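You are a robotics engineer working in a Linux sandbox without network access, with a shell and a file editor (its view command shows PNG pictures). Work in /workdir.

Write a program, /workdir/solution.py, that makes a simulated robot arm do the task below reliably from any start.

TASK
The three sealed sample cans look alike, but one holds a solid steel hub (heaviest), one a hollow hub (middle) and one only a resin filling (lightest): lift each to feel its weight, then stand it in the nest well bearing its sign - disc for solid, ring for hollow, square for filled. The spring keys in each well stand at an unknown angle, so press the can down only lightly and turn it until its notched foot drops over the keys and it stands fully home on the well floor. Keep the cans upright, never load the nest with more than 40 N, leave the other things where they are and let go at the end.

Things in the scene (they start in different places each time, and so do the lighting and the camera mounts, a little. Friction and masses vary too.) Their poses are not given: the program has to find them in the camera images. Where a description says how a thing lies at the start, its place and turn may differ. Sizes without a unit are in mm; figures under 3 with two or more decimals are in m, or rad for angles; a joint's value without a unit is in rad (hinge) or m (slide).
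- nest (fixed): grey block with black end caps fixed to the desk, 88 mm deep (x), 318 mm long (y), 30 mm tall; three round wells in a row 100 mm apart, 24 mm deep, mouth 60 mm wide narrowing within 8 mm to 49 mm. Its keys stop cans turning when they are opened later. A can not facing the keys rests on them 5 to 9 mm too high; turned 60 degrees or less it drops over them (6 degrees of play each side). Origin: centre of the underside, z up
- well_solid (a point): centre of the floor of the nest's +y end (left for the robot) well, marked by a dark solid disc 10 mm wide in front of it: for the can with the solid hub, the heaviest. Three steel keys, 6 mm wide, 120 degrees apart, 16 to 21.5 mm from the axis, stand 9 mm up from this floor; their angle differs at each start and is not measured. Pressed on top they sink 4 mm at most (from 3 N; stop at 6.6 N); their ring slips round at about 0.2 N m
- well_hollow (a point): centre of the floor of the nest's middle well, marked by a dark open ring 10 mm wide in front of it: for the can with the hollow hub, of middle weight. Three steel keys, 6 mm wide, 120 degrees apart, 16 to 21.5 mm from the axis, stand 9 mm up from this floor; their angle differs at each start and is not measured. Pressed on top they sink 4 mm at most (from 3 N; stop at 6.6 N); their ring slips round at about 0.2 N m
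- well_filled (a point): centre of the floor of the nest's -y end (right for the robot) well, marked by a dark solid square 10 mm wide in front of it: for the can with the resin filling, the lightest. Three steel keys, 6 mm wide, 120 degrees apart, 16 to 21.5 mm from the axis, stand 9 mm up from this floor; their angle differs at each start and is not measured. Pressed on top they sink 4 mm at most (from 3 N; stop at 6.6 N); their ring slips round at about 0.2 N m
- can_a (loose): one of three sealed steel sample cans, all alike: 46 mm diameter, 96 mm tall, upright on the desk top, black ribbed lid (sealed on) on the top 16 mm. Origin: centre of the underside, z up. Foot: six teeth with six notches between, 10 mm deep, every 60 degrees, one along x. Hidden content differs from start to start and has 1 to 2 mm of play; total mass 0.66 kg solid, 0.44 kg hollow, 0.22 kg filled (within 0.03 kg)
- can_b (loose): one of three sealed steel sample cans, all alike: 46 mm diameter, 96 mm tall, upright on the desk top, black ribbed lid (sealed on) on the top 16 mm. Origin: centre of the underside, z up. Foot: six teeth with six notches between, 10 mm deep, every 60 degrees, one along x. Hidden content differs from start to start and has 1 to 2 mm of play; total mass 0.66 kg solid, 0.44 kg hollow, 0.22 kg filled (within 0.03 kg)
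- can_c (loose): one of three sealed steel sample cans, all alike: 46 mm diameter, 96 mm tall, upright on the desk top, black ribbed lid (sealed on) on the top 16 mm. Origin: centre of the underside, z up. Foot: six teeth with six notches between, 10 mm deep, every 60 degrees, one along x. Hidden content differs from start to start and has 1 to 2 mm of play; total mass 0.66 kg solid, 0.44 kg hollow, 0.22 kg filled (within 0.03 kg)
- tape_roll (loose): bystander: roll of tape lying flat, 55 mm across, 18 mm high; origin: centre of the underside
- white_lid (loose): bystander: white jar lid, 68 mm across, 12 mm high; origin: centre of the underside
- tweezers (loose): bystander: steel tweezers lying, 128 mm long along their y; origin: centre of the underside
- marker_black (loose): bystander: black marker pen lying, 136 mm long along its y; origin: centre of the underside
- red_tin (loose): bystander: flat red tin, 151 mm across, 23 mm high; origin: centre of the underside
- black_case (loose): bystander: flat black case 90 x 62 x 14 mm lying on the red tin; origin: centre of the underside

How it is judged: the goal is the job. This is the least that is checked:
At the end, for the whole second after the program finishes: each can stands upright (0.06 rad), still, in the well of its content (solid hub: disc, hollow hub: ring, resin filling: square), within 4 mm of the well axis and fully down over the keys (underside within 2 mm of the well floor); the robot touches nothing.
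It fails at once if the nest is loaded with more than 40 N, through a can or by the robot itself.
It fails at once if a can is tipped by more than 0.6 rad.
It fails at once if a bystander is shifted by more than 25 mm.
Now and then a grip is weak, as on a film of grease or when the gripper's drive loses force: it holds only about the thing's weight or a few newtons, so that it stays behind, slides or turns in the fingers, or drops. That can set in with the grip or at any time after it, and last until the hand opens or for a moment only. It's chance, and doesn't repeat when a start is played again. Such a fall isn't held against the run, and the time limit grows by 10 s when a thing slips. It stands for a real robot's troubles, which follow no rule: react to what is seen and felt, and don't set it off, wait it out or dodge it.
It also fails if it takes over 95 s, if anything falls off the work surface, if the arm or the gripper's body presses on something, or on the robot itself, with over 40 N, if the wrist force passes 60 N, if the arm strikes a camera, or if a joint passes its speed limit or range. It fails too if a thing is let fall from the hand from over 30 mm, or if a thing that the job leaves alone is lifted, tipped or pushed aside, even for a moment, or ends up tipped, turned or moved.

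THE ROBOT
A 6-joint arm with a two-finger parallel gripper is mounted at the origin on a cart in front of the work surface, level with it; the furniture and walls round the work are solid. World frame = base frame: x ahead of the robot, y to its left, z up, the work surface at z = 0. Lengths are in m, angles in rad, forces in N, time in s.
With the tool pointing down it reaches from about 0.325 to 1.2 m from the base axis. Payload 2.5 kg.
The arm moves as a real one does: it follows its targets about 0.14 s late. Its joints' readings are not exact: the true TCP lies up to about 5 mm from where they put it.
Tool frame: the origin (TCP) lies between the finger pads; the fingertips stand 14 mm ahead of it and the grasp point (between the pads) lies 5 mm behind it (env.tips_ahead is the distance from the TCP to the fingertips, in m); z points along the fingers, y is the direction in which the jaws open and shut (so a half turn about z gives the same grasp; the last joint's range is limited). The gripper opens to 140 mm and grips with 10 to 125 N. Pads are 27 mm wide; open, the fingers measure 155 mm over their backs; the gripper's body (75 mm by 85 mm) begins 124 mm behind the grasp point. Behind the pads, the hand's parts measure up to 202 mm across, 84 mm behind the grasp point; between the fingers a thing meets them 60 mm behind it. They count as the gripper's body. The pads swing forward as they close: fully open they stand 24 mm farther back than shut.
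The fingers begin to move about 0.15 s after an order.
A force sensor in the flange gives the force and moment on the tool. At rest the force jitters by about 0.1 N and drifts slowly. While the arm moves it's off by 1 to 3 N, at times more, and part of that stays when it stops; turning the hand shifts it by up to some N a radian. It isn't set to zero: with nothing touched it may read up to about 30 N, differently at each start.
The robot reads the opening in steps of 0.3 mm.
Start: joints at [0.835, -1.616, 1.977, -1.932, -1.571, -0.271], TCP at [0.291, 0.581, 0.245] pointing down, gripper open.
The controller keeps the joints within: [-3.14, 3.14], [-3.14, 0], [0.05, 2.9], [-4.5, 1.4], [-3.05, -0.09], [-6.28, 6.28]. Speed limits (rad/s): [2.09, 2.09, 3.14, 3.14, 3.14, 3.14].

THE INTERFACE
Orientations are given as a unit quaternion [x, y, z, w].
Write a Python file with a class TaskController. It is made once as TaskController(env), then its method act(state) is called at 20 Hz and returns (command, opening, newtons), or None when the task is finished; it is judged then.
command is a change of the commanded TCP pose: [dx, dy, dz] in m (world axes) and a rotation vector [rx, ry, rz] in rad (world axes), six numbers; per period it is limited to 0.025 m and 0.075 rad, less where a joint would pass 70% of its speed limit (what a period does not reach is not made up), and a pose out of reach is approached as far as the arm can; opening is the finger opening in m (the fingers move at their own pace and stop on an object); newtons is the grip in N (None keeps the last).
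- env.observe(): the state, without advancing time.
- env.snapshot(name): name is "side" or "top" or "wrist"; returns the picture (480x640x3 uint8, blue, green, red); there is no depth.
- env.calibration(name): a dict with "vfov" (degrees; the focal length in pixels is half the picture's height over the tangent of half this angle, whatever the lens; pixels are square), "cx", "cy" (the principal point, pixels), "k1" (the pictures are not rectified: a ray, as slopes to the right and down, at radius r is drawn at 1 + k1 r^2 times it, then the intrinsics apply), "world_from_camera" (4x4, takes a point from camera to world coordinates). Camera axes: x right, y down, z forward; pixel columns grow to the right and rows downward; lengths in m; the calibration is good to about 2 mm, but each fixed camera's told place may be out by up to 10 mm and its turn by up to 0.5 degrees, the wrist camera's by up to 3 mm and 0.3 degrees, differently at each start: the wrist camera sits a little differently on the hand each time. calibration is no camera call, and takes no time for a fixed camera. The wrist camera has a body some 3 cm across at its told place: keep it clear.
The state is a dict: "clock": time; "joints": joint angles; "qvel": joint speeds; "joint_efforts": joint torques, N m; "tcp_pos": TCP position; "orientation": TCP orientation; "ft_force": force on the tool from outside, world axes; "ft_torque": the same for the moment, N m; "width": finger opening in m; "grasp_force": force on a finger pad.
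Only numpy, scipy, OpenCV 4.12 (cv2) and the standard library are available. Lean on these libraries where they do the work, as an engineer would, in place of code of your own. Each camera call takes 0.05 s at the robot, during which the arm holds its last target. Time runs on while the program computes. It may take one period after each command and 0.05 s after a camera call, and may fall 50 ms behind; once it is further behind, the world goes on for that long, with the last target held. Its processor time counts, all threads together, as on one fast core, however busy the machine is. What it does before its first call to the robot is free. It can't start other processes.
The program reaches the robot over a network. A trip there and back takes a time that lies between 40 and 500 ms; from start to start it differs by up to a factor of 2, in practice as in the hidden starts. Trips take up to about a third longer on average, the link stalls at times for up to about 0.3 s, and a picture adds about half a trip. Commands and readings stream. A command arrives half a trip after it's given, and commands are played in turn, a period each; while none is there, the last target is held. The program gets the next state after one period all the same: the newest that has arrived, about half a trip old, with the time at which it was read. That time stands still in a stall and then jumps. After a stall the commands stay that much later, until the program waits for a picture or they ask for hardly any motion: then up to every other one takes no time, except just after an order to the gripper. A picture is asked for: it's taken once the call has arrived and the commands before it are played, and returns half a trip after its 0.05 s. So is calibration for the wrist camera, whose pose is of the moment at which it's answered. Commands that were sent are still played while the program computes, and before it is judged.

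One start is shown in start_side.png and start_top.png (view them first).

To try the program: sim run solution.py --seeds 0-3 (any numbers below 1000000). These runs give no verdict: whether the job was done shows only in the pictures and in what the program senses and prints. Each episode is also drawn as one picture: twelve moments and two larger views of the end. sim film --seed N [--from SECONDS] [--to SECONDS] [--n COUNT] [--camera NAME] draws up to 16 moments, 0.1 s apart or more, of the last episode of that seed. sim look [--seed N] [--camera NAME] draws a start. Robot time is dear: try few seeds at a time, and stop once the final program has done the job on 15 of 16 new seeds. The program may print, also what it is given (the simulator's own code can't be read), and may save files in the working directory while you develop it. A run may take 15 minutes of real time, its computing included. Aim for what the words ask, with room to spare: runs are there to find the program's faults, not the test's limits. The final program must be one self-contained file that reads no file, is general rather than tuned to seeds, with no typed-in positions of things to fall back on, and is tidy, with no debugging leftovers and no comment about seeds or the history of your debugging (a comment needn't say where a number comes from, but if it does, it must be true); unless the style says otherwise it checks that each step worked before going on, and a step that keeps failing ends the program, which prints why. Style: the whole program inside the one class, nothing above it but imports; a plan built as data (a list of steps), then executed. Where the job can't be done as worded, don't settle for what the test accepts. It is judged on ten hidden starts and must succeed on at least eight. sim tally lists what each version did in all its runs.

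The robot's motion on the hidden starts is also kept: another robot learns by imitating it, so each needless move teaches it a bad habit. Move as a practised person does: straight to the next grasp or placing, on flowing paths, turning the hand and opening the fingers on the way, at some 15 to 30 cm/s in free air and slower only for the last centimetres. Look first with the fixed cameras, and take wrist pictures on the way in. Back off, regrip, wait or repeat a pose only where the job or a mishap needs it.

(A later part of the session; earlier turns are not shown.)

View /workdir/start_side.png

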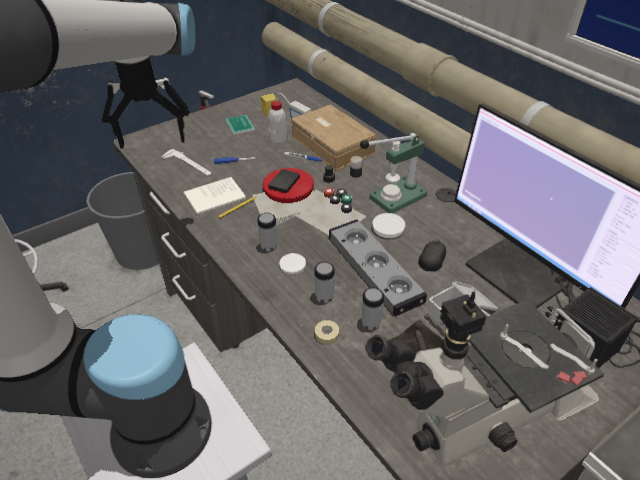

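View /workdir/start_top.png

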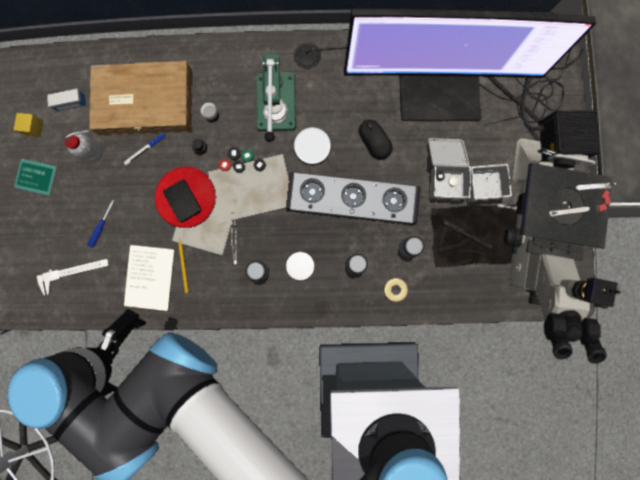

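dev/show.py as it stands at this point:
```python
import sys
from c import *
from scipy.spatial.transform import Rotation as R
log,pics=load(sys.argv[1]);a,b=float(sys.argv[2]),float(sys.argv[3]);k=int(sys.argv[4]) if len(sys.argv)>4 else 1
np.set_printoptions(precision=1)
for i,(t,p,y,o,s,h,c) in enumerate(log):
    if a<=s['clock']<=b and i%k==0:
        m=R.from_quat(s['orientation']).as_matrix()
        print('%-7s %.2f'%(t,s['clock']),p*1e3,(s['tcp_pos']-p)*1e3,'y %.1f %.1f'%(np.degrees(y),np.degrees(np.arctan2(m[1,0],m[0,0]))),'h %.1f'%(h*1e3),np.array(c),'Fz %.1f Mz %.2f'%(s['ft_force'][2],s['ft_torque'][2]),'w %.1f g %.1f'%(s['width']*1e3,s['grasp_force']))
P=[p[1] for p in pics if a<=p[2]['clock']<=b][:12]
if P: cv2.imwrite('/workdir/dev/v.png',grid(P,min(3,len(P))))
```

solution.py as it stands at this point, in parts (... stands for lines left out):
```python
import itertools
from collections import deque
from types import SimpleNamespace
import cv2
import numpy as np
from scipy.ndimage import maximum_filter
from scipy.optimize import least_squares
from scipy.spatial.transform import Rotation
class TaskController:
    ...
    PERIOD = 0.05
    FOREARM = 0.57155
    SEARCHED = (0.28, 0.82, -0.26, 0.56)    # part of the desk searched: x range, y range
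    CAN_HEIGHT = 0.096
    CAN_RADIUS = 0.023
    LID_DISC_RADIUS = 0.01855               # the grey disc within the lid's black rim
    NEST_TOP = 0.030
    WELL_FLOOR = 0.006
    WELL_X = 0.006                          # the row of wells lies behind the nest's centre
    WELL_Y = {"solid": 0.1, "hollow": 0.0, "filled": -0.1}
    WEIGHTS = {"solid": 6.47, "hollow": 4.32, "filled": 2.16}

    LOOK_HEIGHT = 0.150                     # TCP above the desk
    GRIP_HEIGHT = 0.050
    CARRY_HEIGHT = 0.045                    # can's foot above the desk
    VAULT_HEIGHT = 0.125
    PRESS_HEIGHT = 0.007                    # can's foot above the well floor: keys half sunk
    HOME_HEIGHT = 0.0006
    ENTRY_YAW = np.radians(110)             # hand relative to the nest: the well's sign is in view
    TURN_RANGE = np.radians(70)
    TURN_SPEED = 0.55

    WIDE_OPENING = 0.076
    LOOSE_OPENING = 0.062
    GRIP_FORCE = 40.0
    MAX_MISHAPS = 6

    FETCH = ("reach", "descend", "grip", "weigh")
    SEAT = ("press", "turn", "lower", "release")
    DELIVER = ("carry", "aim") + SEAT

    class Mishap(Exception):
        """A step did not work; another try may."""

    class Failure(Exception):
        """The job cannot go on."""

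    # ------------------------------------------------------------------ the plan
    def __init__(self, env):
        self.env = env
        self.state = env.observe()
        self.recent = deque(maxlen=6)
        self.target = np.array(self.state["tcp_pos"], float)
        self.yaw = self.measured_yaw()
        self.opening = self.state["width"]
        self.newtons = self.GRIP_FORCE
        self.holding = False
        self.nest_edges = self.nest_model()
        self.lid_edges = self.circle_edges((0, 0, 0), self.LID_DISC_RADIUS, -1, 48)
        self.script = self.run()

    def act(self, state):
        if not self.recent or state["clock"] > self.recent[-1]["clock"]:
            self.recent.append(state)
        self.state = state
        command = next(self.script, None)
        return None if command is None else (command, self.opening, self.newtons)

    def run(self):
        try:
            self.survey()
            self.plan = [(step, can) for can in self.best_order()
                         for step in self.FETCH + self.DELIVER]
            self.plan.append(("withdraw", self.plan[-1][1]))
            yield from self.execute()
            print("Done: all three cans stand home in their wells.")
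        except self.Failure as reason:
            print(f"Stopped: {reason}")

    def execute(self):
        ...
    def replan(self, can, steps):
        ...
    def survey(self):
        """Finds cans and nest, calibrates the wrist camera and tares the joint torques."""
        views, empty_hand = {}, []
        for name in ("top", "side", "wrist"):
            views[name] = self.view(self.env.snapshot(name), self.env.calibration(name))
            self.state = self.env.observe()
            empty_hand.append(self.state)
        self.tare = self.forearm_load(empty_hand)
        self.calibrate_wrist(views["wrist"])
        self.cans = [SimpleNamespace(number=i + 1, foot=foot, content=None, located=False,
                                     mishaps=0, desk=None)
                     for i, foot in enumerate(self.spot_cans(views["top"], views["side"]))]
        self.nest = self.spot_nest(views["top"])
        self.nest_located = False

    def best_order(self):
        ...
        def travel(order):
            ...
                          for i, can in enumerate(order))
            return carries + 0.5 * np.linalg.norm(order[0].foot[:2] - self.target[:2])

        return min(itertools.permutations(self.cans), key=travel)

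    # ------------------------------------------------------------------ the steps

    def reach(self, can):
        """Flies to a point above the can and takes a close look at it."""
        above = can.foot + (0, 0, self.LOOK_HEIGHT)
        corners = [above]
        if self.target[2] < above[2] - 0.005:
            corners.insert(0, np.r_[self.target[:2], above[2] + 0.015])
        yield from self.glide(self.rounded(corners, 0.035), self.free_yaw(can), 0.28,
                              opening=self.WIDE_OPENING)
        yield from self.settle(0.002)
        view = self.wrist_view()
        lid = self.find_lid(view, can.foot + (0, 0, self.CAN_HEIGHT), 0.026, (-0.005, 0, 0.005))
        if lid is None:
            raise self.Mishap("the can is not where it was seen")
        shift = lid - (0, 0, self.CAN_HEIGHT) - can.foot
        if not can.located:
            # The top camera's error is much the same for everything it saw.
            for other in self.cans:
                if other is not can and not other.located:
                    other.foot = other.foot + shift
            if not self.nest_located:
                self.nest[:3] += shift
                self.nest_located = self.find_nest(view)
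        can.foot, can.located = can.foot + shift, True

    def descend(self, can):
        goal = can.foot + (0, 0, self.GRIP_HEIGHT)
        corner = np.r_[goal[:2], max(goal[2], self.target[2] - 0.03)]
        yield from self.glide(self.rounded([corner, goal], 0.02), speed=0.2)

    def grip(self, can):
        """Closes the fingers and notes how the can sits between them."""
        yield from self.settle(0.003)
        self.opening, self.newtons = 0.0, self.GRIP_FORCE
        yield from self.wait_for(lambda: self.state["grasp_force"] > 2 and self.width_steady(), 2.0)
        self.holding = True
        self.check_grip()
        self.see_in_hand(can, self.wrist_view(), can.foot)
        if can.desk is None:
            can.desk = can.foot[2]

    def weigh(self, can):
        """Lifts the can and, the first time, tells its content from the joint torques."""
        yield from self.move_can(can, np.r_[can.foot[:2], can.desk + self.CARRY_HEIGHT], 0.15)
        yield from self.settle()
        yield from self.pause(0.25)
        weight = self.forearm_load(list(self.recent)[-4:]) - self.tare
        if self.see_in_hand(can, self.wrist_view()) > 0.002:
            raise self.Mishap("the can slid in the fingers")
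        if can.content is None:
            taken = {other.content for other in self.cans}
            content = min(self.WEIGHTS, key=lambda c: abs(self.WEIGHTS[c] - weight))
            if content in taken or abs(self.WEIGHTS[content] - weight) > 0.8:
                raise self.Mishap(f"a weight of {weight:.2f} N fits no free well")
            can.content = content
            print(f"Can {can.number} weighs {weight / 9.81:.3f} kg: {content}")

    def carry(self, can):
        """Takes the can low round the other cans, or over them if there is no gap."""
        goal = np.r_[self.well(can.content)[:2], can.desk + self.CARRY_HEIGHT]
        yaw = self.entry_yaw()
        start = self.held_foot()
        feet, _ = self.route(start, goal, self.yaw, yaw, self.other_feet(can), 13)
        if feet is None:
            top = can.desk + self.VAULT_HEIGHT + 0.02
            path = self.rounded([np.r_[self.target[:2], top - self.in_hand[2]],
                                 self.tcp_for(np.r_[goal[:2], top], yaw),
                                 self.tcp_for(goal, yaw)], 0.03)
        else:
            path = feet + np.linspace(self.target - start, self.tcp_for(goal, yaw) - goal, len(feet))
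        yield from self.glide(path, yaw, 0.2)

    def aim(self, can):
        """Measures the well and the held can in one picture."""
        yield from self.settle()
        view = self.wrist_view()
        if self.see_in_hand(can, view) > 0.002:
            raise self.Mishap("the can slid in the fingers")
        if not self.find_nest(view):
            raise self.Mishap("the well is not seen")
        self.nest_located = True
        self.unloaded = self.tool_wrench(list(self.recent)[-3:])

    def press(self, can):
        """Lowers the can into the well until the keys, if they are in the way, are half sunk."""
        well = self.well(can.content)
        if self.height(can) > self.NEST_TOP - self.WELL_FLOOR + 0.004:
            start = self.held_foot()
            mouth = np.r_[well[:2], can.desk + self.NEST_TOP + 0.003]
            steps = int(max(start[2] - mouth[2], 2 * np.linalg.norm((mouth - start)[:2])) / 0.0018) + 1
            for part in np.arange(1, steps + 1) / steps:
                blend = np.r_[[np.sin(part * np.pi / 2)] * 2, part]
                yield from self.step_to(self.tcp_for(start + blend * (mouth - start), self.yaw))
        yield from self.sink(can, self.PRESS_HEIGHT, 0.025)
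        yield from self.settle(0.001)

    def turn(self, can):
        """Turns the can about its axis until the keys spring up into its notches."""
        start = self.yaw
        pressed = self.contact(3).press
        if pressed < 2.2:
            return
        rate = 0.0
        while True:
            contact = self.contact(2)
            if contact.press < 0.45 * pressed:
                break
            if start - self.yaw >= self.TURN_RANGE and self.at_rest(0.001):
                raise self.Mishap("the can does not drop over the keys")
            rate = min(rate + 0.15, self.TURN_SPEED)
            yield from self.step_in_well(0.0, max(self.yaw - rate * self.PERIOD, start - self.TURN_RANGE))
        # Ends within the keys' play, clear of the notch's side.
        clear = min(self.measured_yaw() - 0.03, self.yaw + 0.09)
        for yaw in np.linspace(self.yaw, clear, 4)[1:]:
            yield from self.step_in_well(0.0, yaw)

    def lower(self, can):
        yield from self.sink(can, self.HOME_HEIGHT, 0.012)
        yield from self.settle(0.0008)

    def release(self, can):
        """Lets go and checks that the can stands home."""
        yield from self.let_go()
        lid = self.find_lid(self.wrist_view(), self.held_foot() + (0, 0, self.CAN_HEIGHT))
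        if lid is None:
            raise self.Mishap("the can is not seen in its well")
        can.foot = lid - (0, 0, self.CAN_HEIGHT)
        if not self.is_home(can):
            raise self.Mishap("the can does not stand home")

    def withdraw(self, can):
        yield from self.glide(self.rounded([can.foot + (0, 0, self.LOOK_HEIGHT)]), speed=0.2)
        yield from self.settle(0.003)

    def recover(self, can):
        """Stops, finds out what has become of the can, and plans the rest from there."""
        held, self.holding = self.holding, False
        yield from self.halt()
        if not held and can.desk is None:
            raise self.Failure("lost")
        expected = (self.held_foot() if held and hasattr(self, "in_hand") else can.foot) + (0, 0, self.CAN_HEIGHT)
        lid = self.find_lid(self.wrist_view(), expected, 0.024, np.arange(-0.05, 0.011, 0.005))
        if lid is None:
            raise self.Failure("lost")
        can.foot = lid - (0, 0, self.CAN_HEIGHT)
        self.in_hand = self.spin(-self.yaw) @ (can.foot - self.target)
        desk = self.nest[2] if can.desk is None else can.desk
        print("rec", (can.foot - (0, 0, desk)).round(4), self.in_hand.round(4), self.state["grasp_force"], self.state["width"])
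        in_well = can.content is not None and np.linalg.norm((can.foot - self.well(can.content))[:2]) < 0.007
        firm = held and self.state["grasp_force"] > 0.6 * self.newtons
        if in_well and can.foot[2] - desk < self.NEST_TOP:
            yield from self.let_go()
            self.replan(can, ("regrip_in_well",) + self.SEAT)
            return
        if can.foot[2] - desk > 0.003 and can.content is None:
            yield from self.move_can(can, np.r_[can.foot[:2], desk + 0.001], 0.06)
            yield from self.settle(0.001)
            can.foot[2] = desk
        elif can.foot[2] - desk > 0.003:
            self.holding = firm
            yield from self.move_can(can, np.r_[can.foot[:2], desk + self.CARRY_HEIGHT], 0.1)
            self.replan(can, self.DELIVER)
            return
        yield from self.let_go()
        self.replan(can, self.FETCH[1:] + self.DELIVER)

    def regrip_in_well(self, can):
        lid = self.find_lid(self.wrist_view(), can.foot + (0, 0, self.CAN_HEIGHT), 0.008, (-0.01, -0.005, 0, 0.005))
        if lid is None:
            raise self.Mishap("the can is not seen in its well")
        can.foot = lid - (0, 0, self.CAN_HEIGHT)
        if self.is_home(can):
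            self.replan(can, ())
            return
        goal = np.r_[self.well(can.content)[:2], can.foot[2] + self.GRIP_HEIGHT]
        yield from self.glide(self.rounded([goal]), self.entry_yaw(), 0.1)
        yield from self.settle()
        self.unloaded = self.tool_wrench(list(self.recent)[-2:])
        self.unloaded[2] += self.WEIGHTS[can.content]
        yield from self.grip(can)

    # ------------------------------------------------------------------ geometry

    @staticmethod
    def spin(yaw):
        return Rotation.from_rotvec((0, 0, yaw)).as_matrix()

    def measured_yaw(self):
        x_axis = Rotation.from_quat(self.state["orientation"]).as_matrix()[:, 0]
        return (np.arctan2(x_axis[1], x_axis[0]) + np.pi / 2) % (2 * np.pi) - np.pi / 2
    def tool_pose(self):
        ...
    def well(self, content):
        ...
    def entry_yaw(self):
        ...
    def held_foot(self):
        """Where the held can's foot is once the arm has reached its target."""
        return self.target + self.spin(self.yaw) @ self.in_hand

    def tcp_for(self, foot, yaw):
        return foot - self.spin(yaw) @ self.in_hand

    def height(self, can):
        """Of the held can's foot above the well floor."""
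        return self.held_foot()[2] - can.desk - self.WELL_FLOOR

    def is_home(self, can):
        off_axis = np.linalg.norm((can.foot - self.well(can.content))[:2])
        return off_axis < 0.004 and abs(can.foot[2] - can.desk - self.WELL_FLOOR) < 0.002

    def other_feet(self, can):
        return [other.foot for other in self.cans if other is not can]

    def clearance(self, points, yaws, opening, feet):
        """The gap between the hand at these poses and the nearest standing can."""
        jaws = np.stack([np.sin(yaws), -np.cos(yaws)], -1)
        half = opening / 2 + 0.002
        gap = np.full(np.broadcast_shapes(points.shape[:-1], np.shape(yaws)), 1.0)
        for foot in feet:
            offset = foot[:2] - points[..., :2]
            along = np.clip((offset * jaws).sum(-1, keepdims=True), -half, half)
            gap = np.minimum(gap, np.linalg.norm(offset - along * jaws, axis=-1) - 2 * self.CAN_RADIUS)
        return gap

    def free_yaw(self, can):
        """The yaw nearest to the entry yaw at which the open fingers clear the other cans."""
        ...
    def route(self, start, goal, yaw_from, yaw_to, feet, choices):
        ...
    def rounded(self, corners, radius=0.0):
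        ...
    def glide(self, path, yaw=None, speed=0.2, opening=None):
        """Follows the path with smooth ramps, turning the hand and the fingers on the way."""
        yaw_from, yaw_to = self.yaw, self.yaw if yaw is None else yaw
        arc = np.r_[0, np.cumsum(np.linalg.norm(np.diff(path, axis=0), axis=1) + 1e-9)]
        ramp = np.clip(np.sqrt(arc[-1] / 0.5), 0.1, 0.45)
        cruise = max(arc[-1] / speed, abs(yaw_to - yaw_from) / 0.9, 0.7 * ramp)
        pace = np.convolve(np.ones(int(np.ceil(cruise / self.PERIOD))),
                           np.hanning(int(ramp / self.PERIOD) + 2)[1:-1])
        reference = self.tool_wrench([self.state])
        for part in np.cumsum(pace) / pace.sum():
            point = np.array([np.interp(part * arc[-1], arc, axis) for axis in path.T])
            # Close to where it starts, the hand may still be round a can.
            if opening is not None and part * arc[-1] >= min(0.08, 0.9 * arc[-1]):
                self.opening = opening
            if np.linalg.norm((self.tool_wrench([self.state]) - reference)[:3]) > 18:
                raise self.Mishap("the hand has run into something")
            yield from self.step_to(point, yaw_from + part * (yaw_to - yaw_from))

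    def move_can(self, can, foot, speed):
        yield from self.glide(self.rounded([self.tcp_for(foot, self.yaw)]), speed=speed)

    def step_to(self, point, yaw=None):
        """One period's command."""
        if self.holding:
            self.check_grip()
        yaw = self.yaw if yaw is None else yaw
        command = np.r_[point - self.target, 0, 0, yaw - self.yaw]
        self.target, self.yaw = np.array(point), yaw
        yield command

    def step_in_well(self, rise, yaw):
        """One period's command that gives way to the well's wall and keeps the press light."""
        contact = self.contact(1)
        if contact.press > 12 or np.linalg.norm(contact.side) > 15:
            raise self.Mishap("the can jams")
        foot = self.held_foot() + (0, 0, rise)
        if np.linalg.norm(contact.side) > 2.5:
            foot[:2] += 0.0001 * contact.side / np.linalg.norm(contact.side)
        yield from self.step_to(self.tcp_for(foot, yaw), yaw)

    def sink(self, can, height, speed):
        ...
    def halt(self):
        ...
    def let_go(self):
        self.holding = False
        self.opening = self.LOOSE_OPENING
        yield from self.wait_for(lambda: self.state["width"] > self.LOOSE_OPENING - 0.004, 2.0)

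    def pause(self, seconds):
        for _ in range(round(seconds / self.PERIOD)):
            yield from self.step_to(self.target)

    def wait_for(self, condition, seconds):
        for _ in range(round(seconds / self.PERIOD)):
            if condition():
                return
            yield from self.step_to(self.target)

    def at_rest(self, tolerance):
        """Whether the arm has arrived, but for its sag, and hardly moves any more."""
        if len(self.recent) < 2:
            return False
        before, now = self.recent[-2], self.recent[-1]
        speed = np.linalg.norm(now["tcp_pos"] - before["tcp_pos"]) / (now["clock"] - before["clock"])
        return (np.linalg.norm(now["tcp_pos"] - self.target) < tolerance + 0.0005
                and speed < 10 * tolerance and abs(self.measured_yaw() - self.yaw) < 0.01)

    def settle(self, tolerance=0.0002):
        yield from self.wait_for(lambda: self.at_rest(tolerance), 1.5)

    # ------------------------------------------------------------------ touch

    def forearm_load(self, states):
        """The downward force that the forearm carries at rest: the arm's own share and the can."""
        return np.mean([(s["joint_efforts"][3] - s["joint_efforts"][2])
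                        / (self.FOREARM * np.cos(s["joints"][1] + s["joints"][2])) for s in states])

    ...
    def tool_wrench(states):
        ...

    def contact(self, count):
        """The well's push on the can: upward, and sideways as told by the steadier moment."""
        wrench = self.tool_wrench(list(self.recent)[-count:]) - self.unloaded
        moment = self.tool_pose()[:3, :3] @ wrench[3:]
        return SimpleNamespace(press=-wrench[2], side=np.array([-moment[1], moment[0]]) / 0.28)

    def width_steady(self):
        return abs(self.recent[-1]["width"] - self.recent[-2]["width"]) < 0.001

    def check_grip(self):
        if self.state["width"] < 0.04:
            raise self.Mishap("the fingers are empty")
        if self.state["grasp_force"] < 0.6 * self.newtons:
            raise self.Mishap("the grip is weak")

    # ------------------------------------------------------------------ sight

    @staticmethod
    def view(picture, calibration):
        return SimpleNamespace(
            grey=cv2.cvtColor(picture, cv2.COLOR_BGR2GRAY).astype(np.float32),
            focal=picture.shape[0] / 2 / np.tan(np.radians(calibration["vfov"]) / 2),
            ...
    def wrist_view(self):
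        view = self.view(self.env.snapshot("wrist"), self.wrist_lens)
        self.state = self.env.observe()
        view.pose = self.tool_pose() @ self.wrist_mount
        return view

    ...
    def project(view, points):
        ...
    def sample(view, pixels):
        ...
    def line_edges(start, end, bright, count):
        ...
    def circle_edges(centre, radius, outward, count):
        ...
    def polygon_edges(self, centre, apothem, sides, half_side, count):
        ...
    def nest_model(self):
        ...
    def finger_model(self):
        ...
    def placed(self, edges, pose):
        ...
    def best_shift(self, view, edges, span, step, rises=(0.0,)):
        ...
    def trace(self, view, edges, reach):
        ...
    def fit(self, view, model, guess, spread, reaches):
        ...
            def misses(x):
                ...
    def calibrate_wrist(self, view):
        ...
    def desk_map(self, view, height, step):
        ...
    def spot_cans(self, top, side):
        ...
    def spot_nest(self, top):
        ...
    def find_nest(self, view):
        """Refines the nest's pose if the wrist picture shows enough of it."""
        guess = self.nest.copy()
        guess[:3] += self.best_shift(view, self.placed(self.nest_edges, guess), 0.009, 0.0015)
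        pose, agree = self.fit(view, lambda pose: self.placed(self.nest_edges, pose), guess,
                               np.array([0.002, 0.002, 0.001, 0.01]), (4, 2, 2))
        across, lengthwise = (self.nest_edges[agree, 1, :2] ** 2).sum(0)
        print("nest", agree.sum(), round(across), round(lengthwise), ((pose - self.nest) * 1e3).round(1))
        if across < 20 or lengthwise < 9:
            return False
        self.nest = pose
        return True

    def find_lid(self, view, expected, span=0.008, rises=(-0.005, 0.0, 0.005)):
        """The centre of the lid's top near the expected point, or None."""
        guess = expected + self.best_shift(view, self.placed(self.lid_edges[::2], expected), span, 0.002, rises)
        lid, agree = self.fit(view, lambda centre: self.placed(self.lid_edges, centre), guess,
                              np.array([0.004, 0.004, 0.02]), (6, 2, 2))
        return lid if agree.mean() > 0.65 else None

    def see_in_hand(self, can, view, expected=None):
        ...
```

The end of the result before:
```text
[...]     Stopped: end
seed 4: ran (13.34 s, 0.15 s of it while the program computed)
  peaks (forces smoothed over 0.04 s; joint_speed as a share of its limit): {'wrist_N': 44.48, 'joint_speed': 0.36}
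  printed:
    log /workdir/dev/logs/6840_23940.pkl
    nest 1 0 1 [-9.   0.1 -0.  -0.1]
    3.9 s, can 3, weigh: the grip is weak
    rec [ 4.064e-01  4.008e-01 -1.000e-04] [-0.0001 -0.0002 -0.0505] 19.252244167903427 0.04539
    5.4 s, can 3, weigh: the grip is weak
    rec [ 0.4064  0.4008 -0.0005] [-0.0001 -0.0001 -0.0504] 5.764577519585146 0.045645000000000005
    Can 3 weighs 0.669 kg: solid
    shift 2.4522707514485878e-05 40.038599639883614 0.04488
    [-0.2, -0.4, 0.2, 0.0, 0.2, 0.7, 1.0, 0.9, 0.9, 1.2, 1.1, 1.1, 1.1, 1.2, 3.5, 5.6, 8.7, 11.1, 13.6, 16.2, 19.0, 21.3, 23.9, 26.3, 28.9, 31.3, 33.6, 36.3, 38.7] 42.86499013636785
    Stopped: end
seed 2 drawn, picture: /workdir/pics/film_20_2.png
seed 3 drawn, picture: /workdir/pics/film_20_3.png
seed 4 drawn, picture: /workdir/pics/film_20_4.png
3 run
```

```bash
cd /workdir; sed -i 's/GRIP_FORCE = 40.0/GRIP_FORCE = 14.0/; s/s.newtons=12/pass/; s/if f>38/if f>33/' dev/mu.py; sim run dev/mu.py --seeds 2-4
```

```text
seed 2: ran (10.97 s, 0.16 s of it while the program computed)
  peaks (forces smoothed over 0.04 s; joint_speed as a share of its limit): {'wrist_N': 33.59, 'joint_speed': 0.29}
  printed:
    log /workdir/dev/logs/232_23991.pkl
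    nest 47 36 11 [-1.2  0.7  0.3 -5.4]
    Can 3 weighs 0.647 kg: solid
    shift 4.94262119522186e-05 14.489199140807614 0.04539
    [-0.3, -0.7, -0.7, -0.6, 0.5, 0.4, 0.0, 0.1, 0.3, 0.2, 0.4, 0.3, 0.2, 0.3, 1.7, 4.4, 6.3, 7.7, 9.8, 12.5, 14.3, 16.2, 18.4, 19.5, 18.3, 21.5, 23.4, 22.9, 25.1, 24.7, 25.9, 26.5, 28.1, 29.7, 34.2] 17.07771640154533
    Stopped: end
seed 3: ran (11.01 s, 0.16 s of it while the program computed)
  peaks (forces smoothed over 0.04 s; joint_speed as a share of its limit): {'wrist_N': 29.22, 'joint_speed': 0.39}
  printed:
    log /workdir/dev/logs/2643_23991.pkl
    nest 38 32 6 [-1.9  0.5 -0.4 -8.1]
    Can 3 weighs 0.417 kg: hollow
    shift 3.588166325895227e-05 14.274505506364221 0.04539
    [-0.7, -0.3, -0.5, -0.3, -0.1, -0.1, 0.3, 0.3, 0.2, 0.2, 0.3, 0.7, 0.8, 0.4, 0.8, 4.0, 5.9, 7.6, 9.7, 12.1, 14.1, 15.9, 17.7, 17.4, 17.0, 20.0, 19.4, 20.9, 23.1, 23.3, 26.2, 26.4, 27.2, 28.4, 28.6, 28.6, 29.8, 29.2, 30.0, 30.2, 30.8, 31.3, 31.5, 31.8, 31.5, 31.8, 31.8, 32.2, 31.5, 30.3] 17.077307235449553
    Stopped: end
seed 4: ran (12.58 s, 0.15 s of it while the program computed)
  peaks (forces smoothed over 0.04 s; joint_speed as a share of its limit): {'wrist_N': 36.37, 'joint_speed': 0.36}
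  printed:
    log /workdir/dev/logs/6840_23991.pkl
    nest 1 0 1 [-9.   0.2 -0.  -0.2]
    5.4 s, can 3, weigh: the can is not seen in the hand
    rec [4.061e-01 4.008e-01 1.000e-04] [-0.     -0.0001 -0.0953] 13.94894152879715 0.04488
    Can 3 weighs 0.664 kg: solid
    shift 0.00014518698528539155 16.77586000958854 0.04539
    [0.5, 0.1, -0.2, 35.7] 20.300506562925875
    Stopped: end
seed 2 drawn, picture: /workdir/pics/film_23_2.png
seed 3 drawn, picture: /workdir/pics/film_23_3.png
seed 4 drawn, picture: /workdir/pics/film_23_4.png
3 run
```

```bash
cd /workdir; sed -i 's/GRIP_FORCE = 14.0/GRIP_FORCE = 60.0/; s/s.holding=False; pass/s.holding=False; s.newtons=11; s.opening=0.02/' dev/mu.py; sim run dev/mu.py --seeds 3; cd dev; python3 show.py logs/6840_23991.pkl 6.8 13 | cut -c1-14,37-200 | awk 'NR%2==0'
```

```text
seed 3: ran (9.85 s, 0.15 s of it while the program computed)
  peaks (forces smoothed over 0.04 s; joint_speed as a share of its limit): {'wrist_N': 44.51, 'joint_speed': 0.39}
  printed:
    log /workdir/dev/logs/2643_24057.pkl
    nest 38 32 6 [-1.9  0.5 -0.3 -8. ]
    Can 3 weighs 0.401 kg: hollow
    shift 9.230593861303071e-05 59.47823173417419 0.04437000000000001
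    [-0.3, -0.2, -0.8, -0.2, -0.1, -0.1, 0.2, 0.3, 0.2, 0.4, 0.5, 0.7, 0.8, 0.5, 0.6, 5.2, 7.8, 10.4, 12.4, 15.4, 17.9, 20.2, 22.8, 25.2, 27.9, 30.2, 32.4, 34.9] 61.99693065475003
    Stopped: end
seed 3 drawn, picture: /workdir/pics/film_24_3.png
1 run
grip    6.89 [.1 -0.1  0.2] y 99.0 99.0 h 0.0 [0 0 0] Fz -1.6 Mz -0.06 w 62.0 g 0.0
grip    6.99 [.  -0.   0.1] y 99.0 99.0 h 0.0 [0 0 0] Fz -1.7 Mz -0.05 w 62.0 g 0.0
grip    7.09 [1 0.  0.1] y 99.0 99.0 h 0.0 [0 0 0] Fz -1.9 Mz -0.06 w 45.4 g 14.2
weigh   7.33 [.1  0.1 -3. ] y 99.0 99.0 h 0.0 [0 0 0] Fz -0.9 Mz -0.03 w 45.4 g 14.2
weigh   7.44 [0.1   0.  -14.8] y 99.0 99.0 h 0.0 [0 0 0] Fz -6.0 Mz -0.05 w 45.4 g 14.2
weigh   7.54 [0.7  -0.4 -27.9] y 99.0 99.0 h 0.0 [0 0 0] Fz -10.4 Mz -0.05 w 45.4 g 14.5
weigh   7.64 [0.7  -0.4 -31.5] y 99.0 99.0 h 0.0 [0 0 0] Fz -9.1 Mz -0.06 w 45.4 g 14.5
weigh   7.74 [0.5  -0.3 -22.4] y 99.0 99.0 h 0.0 [0 0 0] Fz -9.0 Mz -0.05 w 45.4 g 14.5
weigh   7.84 [0.2  -0.2 -10.1] y 99.0 99.0 h 0.0 [0 0 0] Fz -7.6 Mz -0.06 w 45.4 g 14.5
weigh   7.94 [.1 -0.1 -3.2] y 99.0 99.0 h 0.0 [0 0 0] Fz -7.6 Mz -0.04 w 45.4 g 14.5
weigh   8.03 [.3 -0.1 -1.2] y 99.0 99.0 h 0.0 [0 0 0] Fz -8.4 Mz -0.06 w 45.4 g 14.5
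weigh   8.14 [.4 -0.2 -0.7] y 99.0 99.0 h 0.0 [0 0 0] Fz -8.8 Mz -0.05 w 45.4 g 14.5
weigh   8.24 [.5 -0.3 -0.6] y 99.0 99.0 h 0.0 [0 0 0] Fz -9.2 Mz -0.04 w 45.4 g 14.5
weigh   8.33 [.5 -0.3 -0.6] y 99.0 99.0 h 0.0 [0 0 0] Fz -8.9 Mz -0.05 w 45.4 g 14.5
weigh   8.44 [.5 -0.2 -0.5] y 99.0 99.0 h 0.0 [0 0 0] Fz -8.9 Mz -0.05 w 45.4 g 14.5
weigh   8.54 [.5 -0.2 -0.5] y 99.0 99.0 h 0.0 [0 0 0] Fz -8.9 Mz -0.05 w 45.4 g 14.5
weigh   8.63 [.5 -0.2 -0.6] y 99.0 99.0 h 0.0 [0 0 0] Fz -9.0 Mz -0.05 w 45.4 g 14.5
weigh   8.74 [.5 -0.3 -0.5] y 99.0 99.0 h 0.0 [0 0 0] Fz -9.3 Mz -0.05 w 45.4 g 14.5
weigh   8.84 [.5 -0.2 -0.5] y 99.0 99.0 h 0.0 [0 0 0] Fz -9.2 Mz -0.06 w 45.4 g 14.5
weigh   8.94 [.5 -0.3 -0.5] y 99.0 99.0 h 0.0 [0 0 0] Fz -9.4 Mz -0.05 w 45.4 g 14.5
weigh   9.04 [.5 -0.2 -0.5] y 99.0 99.0 h 0.0 [0 0 0] Fz -9.0 Mz -0.05 w 45.4 g 14.5
weigh   9.13 [.5 -0.2 -0.5] y 99.0 99.0 h 0.0 [0 0 0] Fz -9.0 Mz -0.05 w 45.4 g 14.5
weigh   9.24 [.5 -0.3 -0.5] y 99.0 99.0 h 0.0 [0 0 0] Fz -9.0 Mz -0.04 w 45.4 g 14.5
weigh   9.34 [.5 -0.2 -0.6] y 99.0 99.0 h 0.0 [0 0 0] Fz -8.9 Mz -0.05 w 45.4 g 14.5
weigh   9.44 [.5 -0.3 -0.5] y 99.0 99.0 h 0.0 [0 0 0] Fz -9.2 Mz -0.05 w 45.4 g 14.5
carry   9.54 [.5 -0.2 -0.5] y 99.0 99.0 h 0.0 [0 0 0] Fz -8.9 Mz -0.05 w 45.4 g 14.5
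carry   9.78 [.5 -0.3 -0.5] y 99.0 99.0 h 0.0 [0 0 0] Fz -9.0 Mz -0.04 w 45.4 g 14.5
carry   9.88 [.5 -0.2 -0.5] y 99.0 99.0 h 0.0 [0 0 0] Fz -9.0 Mz -0.05 w 45.4 g 14.5
carry   9.97 [.5 -0.2 -0.5] y 99.0 99.0 h 0.0 [0 0 0] Fz -8.9 Mz -0.05 w 45.4 g 14.5
carry   10.08 0.5 -0.2 -0.5] y 99.0 99.0 h 0.0 [0 0 0] Fz -9.1 Mz -0.05 w 45.4 g 14.5
carry   10.18 0.5 -0.2 -0.5] y 99.0 99.0 h 0.0 [0 0 0] Fz -9.0 Mz -0.06 w 45.4 g 14.5
carry   10.28 0.5 -0.2 -0.1] y 99.0 99.0 h 0.0 [0 0 0] Fz -8.9 Mz -0.06 w 45.4 g 14.5
carry   10.53 0.5 -0.2  4.7] y 99.0 99.0 h 0.0 [0 0 0] Fz -8.7 Mz -0.06 w 45.4 g 16.8
carry   10.62 0.4 -0.2 13.5] y 99.0 99.0 h 0.0 [0 0 0] Fz -8.1 Mz -0.04 w 45.4 g 16.8
carry   10.72 0.3 -0.1 19.9] y 99.0 99.0 h 0.0 [0 0 0] Fz -8.2 Mz -0.06 w 45.4 g 16.8
carry   10.82 0.3 -0.1 23. ] y 99.0 99.0 h 0.0 [0 0 0] Fz -8.3 Mz -0.07 w 45.4 g 16.8
carry   10.93 0.4 -0.2 20.9] y 99.0 99.0 h 0.0 [0 0 0] Fz -8.9 Mz -0.06 w 45.4 g 16.8
carry   11.02 0.4 -0.2 14.2] y 99.0 99.0 h 0.0 [0 0 0] Fz -8.1 Mz -0.06 w 45.4 g 16.8
carry   11.12 0.6 -0.3  5.5] y 99.0 99.0 h 0.0 [0 0 0] Fz -8.8 Mz -0.04 w 45.4 g 16.9
carry   11.22 0.1 -0.   2.1] y 99.0 99.0 h 0.0 [0 0 0] Fz 26.7 Mz -0.03 w 45.4 g 20.3
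```

```bash
cd /workdir; python3 - <<'E'
s=open('solution.py').read()
def rep(a,b):
    global s
    assert s.count(a)==1,(s.count(a),a)
    s=s.replace(a,b)
def between(a,b,new):
    global s
    i=s.index(a);j=s.index(b,i);s=s[:i]+new+s[j:]
between("    TURN_SPEED = 0.55","    class Mishap",'''    TURN_SPEED = 0.45

    WIDE_OPENING = 0.076
    LOOSE_OPENING = 0.060
    GRIP_FORCE = 11.0                       # so light that a blocked can slides before it loads the nest
    MAX_LEAN = 0.04
    MAX_MISHAPS = 8

    TAKE = ("descend", "grip", "weigh")
    SEAT = ("press", "turn", "lower", "release")
    DELIVER = ("carry", "aim") + SEAT
    WHOLE_JOB = ("reach",) + TAKE + DELIVER

''')
rep('''        self.newtons = self.GRIP_FORCE
        self.holding = False
''','''        self.in_hand = np.array([0.0, 0.0, -self.GRIP_HEIGHT])  # the can's foot, from the target
        self.pad_force = None               # set while the grip is being watched for slips
''')
between("    def act(self","    def run",'''    def act(self, state):
        self.note(state)
        command = next(self.script, None)
        return None if command is None else (command, self.opening, self.GRIP_FORCE)

    def note(self, state):
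        if not self.recent or state["clock"] > self.recent[-1]["clock"]:
            self.recent.append(state)
        self.state = self.recent[-1]

''')
rep('''            self.plan = [(step, can) for can in self.best_order()
                         for step in self.FETCH + self.DELIVER]''','''            self.plan = [(step, can) for can in self.best_order() for step in self.WHOLE_JOB]''')
rep('''            self.state = self.env.observe()
            empty_hand.append(self.state)
        self.tare = self.forearm_load(empty_hand)
''','''            self.note(self.env.observe())
        self.tare = self.forearm_load(self.recent)
''')
rep("views, empty_hand = {}, []","views = {}")
rep('''        self.cans = [SimpleNamespace(number=i + 1, foot=foot, content=None, located=False,
                                     mishaps=0, desk=None)
''','''        self.cans = [SimpleNamespace(number=i + 1, foot=foot, lean=0.0, located=False,
                                     origin=None, content=None, mishaps=0)
''')
between("    def reach(self, can):","    # ------------------------------------------------------------------ geometry",'''    def reach(self, can):
        """Flies to a point above the can and takes a close look at it."""
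        above = can.foot + (0, 0, self.LOOK_HEIGHT)
        corners = [above]
        if self.target[2] < above[2] - 0.005:
            corners.insert(0, np.r_[self.target[:2], above[2] + 0.015])
        yield from self.glide(self.rounded(corners, 0.035), self.free_yaw(can), 0.28, self.WIDE_OPENING)
        yield from self.settle(0.03)
        seen_at = can.foot
        if not self.find_can(can, self.wrist_view(), seen_at, 0.026):
            raise self.Mishap("the can is not where it was seen")
        if not can.located:
            # The top camera's error is much the same for everything it saw.
            can.located = True
            for other in self.cans:
                if not other.located:
                    other.foot = other.foot + can.foot - seen_at
            if not self.nest_located:
                self.nest[:3] += can.foot - seen_at

    def descend(self, can):
        goal = can.foot + (0, 0, self.GRIP_HEIGHT)
        corner = np.r_[goal[:2], max(goal[2], self.target[2] - 0.03)]
        yield from self.glide(self.rounded([corner, goal], 0.02))

    def grip(self, can):
        """Closes the fingers and sees how the can sits between them."""
        yield from self.pause(0.05)
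        self.opening = 0.0
        yield from self.wait_for(self.fingers_stopped, 2.0)
        pad_force = self.state["grasp_force"]
        self.see_in_hand(can, self.wrist_view(), can.foot)
        if can.origin is None:
            can.origin = can.foot           # its height is the desk's, as the wrist camera sees it
        if self.state["grasp_force"] < 0.8 * self.GRIP_FORCE:
            raise self.Mishap("the grip is weak")
        self.pad_force = pad_force

    def weigh(self, can):
        """Lifts the can and, the first time, tells its content from the joint torques."""
        yield from self.lift_to(can.origin[2] + self.CARRY_HEIGHT, 0.15)
        yield from self.settle()
        yield from self.pause(0.2)
        self.check_in_hand(can, self.wrist_view())
        if can.content is None:
            weight = self.forearm_load(list(self.recent)[-4:]) - self.tare
            content = min(self.WEIGHTS, key=lambda c: abs(self.WEIGHTS[c] - weight))
            if abs(self.WEIGHTS[content] - weight) > 0.9 or any(c.content == content for c in self.cans):
                raise self.Mishap(f"a weight of {weight:.2f} N fits no free well")
            can.content = content
            print(f"Can {can.number} weighs {weight / 9.81:.3f} kg: {content}")

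    def carry(self, can):
        yield from self.transport(can, self.well(can.content), self.entry_yaw())

    def aim(self, can):
        """Measures the well and the held can in one picture."""
        yield from self.settle()
        view = self.wrist_view()
        self.check_in_hand(can, view)
        if not self.find_nest(view):
            raise self.Mishap("the well is not seen")
        self.nest_located = True
        self.hanging = self.tool_wrench(list(self.recent)[-3:])

    def press(self, can):
        """Lowers the can into the well until the keys, if they are in the way, are half sunk."""
        start = self.held_foot()
        mouth = np.r_[self.well(can.content)[:2], can.origin[2] + self.NEST_TOP + 0.003]
        if start[2] > mouth[2]:
            steps = int(max(start[2] - mouth[2], 2 * np.linalg.norm((mouth - start)[:2])) / 0.002) + 1
            for part in np.arange(1, steps + 1) / steps:
                blend = np.r_[[np.sin(part * np.pi / 2)] * 2, part]
                yield from self.step_to(self.tcp_for(start + blend * (mouth - start), self.yaw))
        yield from self.sink(can, self.PRESS_HEIGHT, 0.03)
        self.pad_force = None               # from here on the well bears the can if it slips
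        yield from self.settle(0.008)

    def turn(self, can):
        """Turns the can about its axis until the keys spring up into its notches."""
        pressed = self.contact(2).press
        if pressed < 2.2:
            return
        last_yaw = self.yaw - self.TURN_RANGE
        levels, blocked_at, rate = deque([pressed] * 10, maxlen=10), self.yaw, 0.0
        while self.contact(2).press > np.median(levels) - 0.55 * min(pressed, 5):
            if self.yaw <= last_yaw and self.at_rest(0.01):
                raise self.Mishap("the can does not drop over the keys")
            levels.append(self.contact(1).press)
            blocked_at, rate = self.measured_yaw(), min(rate + 0.15, self.TURN_SPEED)
            yield from self.step_in_well(0.0, max(self.yaw - rate * self.PERIOD, last_yaw))
        # Having turned past the keys' play, the notches would rub on them going down.
        if blocked_at - self.yaw > np.radians(12):
            for yaw in self.yaw + np.radians([1, 3, 4]):
                yield from self.step_in_well(0.0, yaw)

    def lower(self, can):
        yield from self.sink(can, self.HOME_HEIGHT, 0.012)

    def release(self, can):
        """Lets go and checks that the can stands home."""
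        yield from self.let_go()
        if not self.find_can(can, self.wrist_view(), self.held_foot()) or not self.is_home(can):
            raise self.Mishap("the can does not stand home")

    def withdraw(self, can):
        yield from self.glide(self.rounded([np.r_[self.target[:2], can.foot[2] + self.LOOK_HEIGHT]]))

    # ------------------------------------------------------------------ the steps after a mishap

    def recover(self, can):
        """Stops, sees what has become of the can, and plans the rest from there."""
        self.pad_force = None
        yield from self.halt()
        closed = self.opening == 0
        expected = self.held_foot() if closed else can.foot
        if can.origin is None or not self.find_can(can, self.wrist_view(), expected, 0.024, 0.05):
            self.replan(can, ("search",))
            return
        self.in_hand = self.spin(-self.yaw) @ (can.foot - self.target)
        weight = self.WEIGHTS.get(can.content, min(self.WEIGHTS.values()))
        if self.in_well(can):
            borne = self.height(can) < 0.0105
        else:
            borne = (self.bottom(can) < 0.003
                     or self.forearm_load(list(self.recent)[-2:]) - self.tare < weight - 1.0)
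        if borne or not closed or self.state["width"] < 0.04:
            self.replan(can, ("loosen",))
        elif can.lean > self.MAX_LEAN or np.linalg.norm((can.foot - can.origin)[:2]) < 0.01:
            self.replan(can, ("put_back", "loosen"))
        else:
            self.pad_force = self.state["grasp_force"]
            self.replan(can, ("regain_height",) + self.DELIVER)

    def regain_height(self, can):
        if self.bottom(can) < self.CARRY_HEIGHT - 0.003:
            yield from self.lift_to(can.origin[2] + self.CARRY_HEIGHT, 0.08)

    def put_back(self, can):
        """Stands the can on the spot it came from, which is known to be flat and free."""
        if np.linalg.norm((can.foot - can.origin)[:2]) >= 0.01:
            yield from self.regain_height(can)
            yield from self.transport(can, can.origin, self.yaw)
        yield from self.lift_to(can.origin[2] + self.CAN_RADIUS * np.sin(can.lean) + 0.001, 0.06)
        can.foot = self.held_foot()

    def loosen(self, can):
        """Opens the fingers round the standing can, for a fresh grip unless it is home."""
        yield from self.let_go()
        if can.lean > self.MAX_LEAN:
            yield from self.pause(0.6)      # while it rocks upright
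        if not self.find_can(can, self.wrist_view(), can.foot, 0.024, 0.015):
            self.replan(can, ("search",))
        elif self.is_home(can):
            self.replan(can, ())
        elif np.linalg.norm((can.foot - self.target)[:2]) > 0.012:
            self.replan(can, self.WHOLE_JOB)
        elif self.in_well(can):
            self.replan(can, ("turn_back", "grip") + self.SEAT)
        else:
            self.replan(can, self.TAKE + self.DELIVER)

    def turn_back(self, can):
        """Brings the open hand to where it has the whole turn ahead, and tares the force sensor."""
        yield from self.glide(self.rounded([can.foot + (0, 0, self.GRIP_HEIGHT)]), self.entry_yaw(), 0.1)
        yield from self.settle(0.008)
        self.hanging = self.tool_wrench(list(self.recent)[-2:])
        self.hanging[2] += self.WEIGHTS[can.content]

    def search(self, can):
        """Looks for a lost can from higher up."""
        if self.opening == 0 and self.state["width"] > 0.04 and can.origin is not None:
            # Something is between the fingers: it is let go only where it cannot fall.
            if self.forearm_load(list(self.recent)[-2:]) - self.tare > 1.5:
                yield from self.put_back(can)
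        yield from self.let_go()
        desk = self.nest[2] if can.origin is None else can.origin[2]
        yield from self.glide(self.rounded([np.r_[self.target[:2], desk + 0.24]]), opening=0.14)
        yield from self.wait_for(lambda: self.state["width"] > 0.135 and self.at_rest(0.01), 1.5)
        if not self.find_can(can, self.wrist_view(), np.r_[self.target[:2], desk + self.NEST_TOP], 0.1, 0.03):
            raise self.Failure(f"can {can.number} is not seen standing anywhere near the hand")
        self.replan(can, () if self.is_home(can) else self.WHOLE_JOB)

''')
between("    def height(self, can):","    def other_feet",'''    def height(self, can):
        """Of the held can's foot above the well floor."""
        return self.held_foot()[2] - can.origin[2] - self.WELL_FLOOR

    def bottom(self, can):
        """The height above the desk of the can's lowest point, as last seen."""
        return can.foot[2] - self.CAN_RADIUS * np.sin(can.lean) - can.origin[2]

    def off_axis(self, can):
        return np.inf if can.content is None else np.linalg.norm((can.foot - self.well(can.content))[:2])

    def in_well(self, can):
        return self.off_axis(can) < 0.008 and self.bottom(can) < self.NEST_TOP - 0.003

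    def is_home(self, can):
        return (self.off_axis(can) < 0.004 and can.lean < self.MAX_LEAN
                and abs(self.bottom(can) - self.WELL_FLOOR) < 0.0018)

''')
rep('''        reference = self.tool_wrench([self.state])
''','''        reference = self.tool_wrench([self.state])
        limit = 18 if self.opening > 0 else 12
''')
rep("[:3]) > 18:","[:3]) > limit:")
between("    def move_can(","    def step_in_well",'''    def lift_to(self, height, speed):
        """Moves the held can's foot straight up or down."""
        yield from self.glide(self.rounded([np.r_[self.target[:2], height - self.in_hand[2]]]), speed=speed)

    def transport(self, can, place, yaw):
        """Takes the can low round the other cans to above the place, or over them if there is no gap."""
        start, goal = self.held_foot(), np.r_[place[:2], can.origin[2] + self.CARRY_HEIGHT]
        feet, _ = self.route(start, goal, self.yaw, yaw, self.other_feet(can), 13)
        if feet is None:
            top = can.origin[2] + self.VAULT_HEIGHT
            path = self.rounded([self.tcp_for(np.r_[start[:2], top], self.yaw),
                                 self.tcp_for(np.r_[goal[:2], top], yaw), self.tcp_for(goal, yaw)], 0.025)
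        else:
            path = feet + np.linspace(self.target - start, self.tcp_for(goal, yaw) - goal, len(feet))
        yield from self.glide(path, yaw)

    def step_to(self, point, yaw=None):
        """One period's command."""
        if self.pad_force is not None and abs(self.state["grasp_force"] - self.pad_force) > 1.2:
            raise self.Mishap("the pads feel a slip")
        yaw = self.yaw if yaw is None else yaw
        command = np.r_[point - self.target, 0, 0, yaw - self.yaw]
        self.target, self.yaw = np.array(point), yaw
        yield command

''')
rep("    VAULT_HEIGHT = 0.125","    VAULT_HEIGHT = 0.140")
rep('''        yield from self.settle(0.001)

    def let_go(self):
        self.holding = False
''','''        yield from self.settle()

    def let_go(self):
        self.pad_force = None
''')
rep('''        yield from self.wait_for(lambda: self.state["width"] > self.LOOSE_OPENING - 0.004, 2.0)
''','''        if not (yield from self.wait_for(lambda: self.state["width"] > self.LOOSE_OPENING - 0.004, 2.0)):
            raise self.Failure("the fingers do not open")
''')
between("    def wait_for(","    # ------------------------------------------------------------------ touch",'''    def wait_for(self, condition, seconds):
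        for _ in range(round(seconds / self.PERIOD)):
            if condition():
                return True
            yield from self.step_to(self.target)
        return False

    def at_rest(self, speed):
        """Whether the arm has arrived, but for its sag, and moves no faster than this."""
        before, now = self.recent[-2], self.recent[-1]
        moved = np.linalg.norm(now["tcp_pos"] - before["tcp_pos"])
        return (np.linalg.norm(now["tcp_pos"] - self.target) < 0.0012 + 0.05 * speed
                and moved < speed * (now["clock"] - before["clock"])
                and abs(self.measured_yaw() - self.yaw) < 0.01)

    def settle(self, speed=0.004):
        yield from self.wait_for(lambda: self.at_rest(speed), 1.5)

''')
rep("- self.unloaded","- self.hanging")
between("    def width_steady","    # ------------------------------------------------------------------ sight",'''    def fingers_stopped(self):
        return all(state["grasp_force"] > 1 and state["width"] < self.state["width"] + 0.0004
                   for state in list(self.recent)[-2:])

''')
rep('''        self.state = self.env.observe()
        view.pose = self.tool''','''        self.note(self.env.observe())
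        view.pose = self.tool''')
rep("guess), 0.009, 0.0015)","guess), 0.012, 0.0015)")
rep('''        print("nest", agree.sum(), round(across), round(lengthwise), ((pose - self.nest) * 1e3).round(1))
        if across < 20 or lengthwise < 9:''','''        if across < 25 or lengthwise < 12:''')
s=s[:s.index("    def find_lid(")]+'''    def find_can(self, can, view, expected, span=0.008, drop=0.005):
        """Measures the can's foot and lean by its lid, if that is seen near where it should be."""
        up = np.array([0.0, 0.0, self.CAN_HEIGHT])
        guess = expected + up + self.best_shift(view, self.placed(self.lid_edges[::2], expected + up),
                                                span, 0.002, np.arange(-drop, 0.0051, 0.005))
        pose, agree = self.fit(
            view, lambda p: self.placed(self.lid_edges @ Rotation.from_rotvec((*p[3:], 0)).as_matrix().T, p[:3]),
            np.r_[guess, 0, 0], np.array([0.004, 0.004, 0.02, 0.05, 0.05]), (6, 2, 2))
        lean = np.linalg.norm(pose[3:])
        if lean > self.MAX_LEAN:
            foot = pose[:3] - Rotation.from_rotvec((*pose[3:], 0)).apply(up)
        else:
            # So slight a lean is mostly noise, and taking the lid as level gives the better height.
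            lid, agree = self.fit(view, lambda p: self.placed(self.lid_edges, p), pose[:3],
                                  np.array([0.004, 0.004, 0.02]), (2,))
            foot, lean = lid - up, 0.0
        if agree.mean() < 0.65 or any(np.linalg.norm((foot - other)[:2]) < 0.03 for other in self.other_feet(can)):
            return False
        can.foot, can.lean = foot, lean
        return True

    def see_in_hand(self, can, view, expected):
        if self.state["width"] < 0.04 or not self.find_can(can, view, expected):
            raise self.Mishap("the can is not in the hand as it should be")
        self.in_hand = self.spin(-self.yaw) @ (can.foot - self.target)

    def check_in_hand(self, can, view):
        expected = self.held_foot()
        self.see_in_hand(can, view, expected)
        if np.linalg.norm(can.foot - expected) > 0.002 or can.lean > self.MAX_LEAN:
            raise self.Mishap("the can has moved in the fingers")
        self.pad_force = self.state["grasp_force"]
'''
open('solution.py','w').write(s)
w=open('dev/wrap.txt').read()
w=w.replace("set(_Base.FETCH+_Base.DELIVER+('recover','withdraw'))","_Base.WHOLE_JOB+('recover','withdraw','loosen','search','turn_back')")
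w+='''    def replan(s,can,steps):
        if steps!=('recover',): print('   ->',steps[:2],'foot',(can.foot*1e3).round(1),'bottom %.1f lean %.3f'%(s.bottom(can)*1e3 if can.origin is not None else 0,can.lean),(s.in_hand*1e3).round(1),'g %.1f'%s.state['grasp_force'])
        super().replan(can,steps)
    def is_home(s,can):
        r=super().is_home(can)
        if s.off_axis(can)<.01: print('   home',r,((can.foot-s.well(can.content))[:2]*1e3).round(1),'%.1f'%(s.bottom(can)*1e3-6))
        return r
    def find_nest(s,view):
        a=s.nest.copy(); r=super().find_nest(view); print('   nest',r,((s.nest-a)*1e3).round(1)); return r
'''
open('dev/wrap.txt','w').write(w)
E
cd dev; cat > t1.py <<'E'
exec(open('t0.py').read().split('for d in')[0])
import itertools
from solution import Rotation
for d in starts():
    c=T(E(d));c.survey();o=c.best_order();out=[]
    for perm in itertools.permutations(c.WELL_Y):
        feet=[k.foot for k in o]
        for i,k in enumerate(o):
            w=c.well(perm[i]);oth=feet[:i]+feet[i+1:]
            p,cost=c.route(k.foot,w,c.entry_yaw(),c.entry_yaw(),oth,13)
            out.append('V' if p is None else '%.2f'%(np.linalg.norm(np.diff(p,axis=0),axis=1).sum()/np.linalg.norm(w-k.foot)));feet[i]=w
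    print(' '.join(out))
# lean noise
for fn in glob.glob('logs/*.pkl'):
    log,pics=load(fn);L=[]
    for n,im,st,cal,mount,cur in pics:
        if n!='wrist' or cur not in('grip','weigh','aim','release'):continue
        c.state=st;v=c.view(im,cal);v.pose=c.tool_pose()@mount
        g=st['tcp_pos']+(0,0,.046)
        pose,ag=c.fit(v,lambda p:c.placed(c.lid_edges@Rotation.from_rotvec((*p[3:],0)).as_matrix().T,p[:3]),np.r_[g,0,0],np.array([.004,.004,.02,.05,.05]),(6,2,2))
        L.append('%d,%d'%tuple(pose[3:]*1e3))
    print(' '.join(L))
E
python3 t1.py
```

```text
1.00 1.00 1.00 1.00 1.08 1.05 1.00 1.02 1.00 1.00 1.08 1.08 1.00 1.00 1.05 1.00 1.00 1.08
1.00 1.01 1.00 1.00 1.16 1.04 1.00 1.06 1.00 1.00 1.05 1.11 1.04 1.00 1.04 1.04 1.01 1.11
1.00 1.00 1.00 1.00 1.00 1.04 1.00 1.03 1.00 1.00 1.04 1.06 1.02 1.00 1.04 1.02 1.00 1.06
1.00 1.00 1.00 1.00 1.00 1.04 1.00 1.00 1.00 1.00 1.01 1.07 1.00 1.00 1.04 1.00 1.00 1.07
1.00 1.00 1.00 1.00 1.00 1.01 1.01 1.00 1.00 1.01 1.02 1.06 1.04 1.00 1.01 1.04 1.00 1.06
1.00 1.00 1.00 1.00 1.00 1.02 1.00 1.00 1.00 1.00 1.01 1.06 1.00 1.00 1.02 1.00 1.00 1.06
1.00 1.00 1.00 1.00 1.00 1.00 1.00 1.10 1.00 1.00 1.00 1.00 1.00 1.00 1.00 1.00 1.05 1.00
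1.00 1.00 1.00 1.00 1.00 1.06 1.04 1.01 1.00 1.04 1.11 1.09 1.07 1.00 1.06 1.07 1.00 1.09
1.00 1.00 1.00 1.00 1.00 1.03 1.00 1.01 1.00 1.00 1.00 1.06 1.00 1.00 1.03 1.00 1.00 1.06
1.00 1.00 1.00 1.00 1.00 1.00 1.00 1.00 1.00 1.00 1.00 1.01 1.00 1.00 1.00 1.00 1.00 1.01
1.00 1.00 1.02 1.00 1.00 1.00 1.00 V 1.02 1.00 1.00 1.00 1.02 1.03 1.00 1.02 1.14 1.00
1.00 1.00 1.00 1.00 1.00 1.06 1.02 1.00 1.00 1.02 1.02 1.09 1.06 1.00 1.06 1.06 1.00 1.09
-7,-3 -6,-3
1,-1 0,2 0,0 0,0
-9,-5 -8,-3
-9,-5 -5,-6
-4,-2 -7,-4 -5,0 -5,-5 -5,-2 -3,4 -4,6 -3,5 -4,6 0,1 -2,-3 0,-1 -1,-2 -3,2
2,0 -34,50 2,-1 0,0
-6,-4 -1,-4
-3,-7 -8,-1 -5,1 -8,-1 -4,-1 0,-7 -7,-3 -8,-4 -6,-3 -6,-1 -10,-12 -8,-6 -7,-7 -2,-5
-6,-5 -5,-1
```

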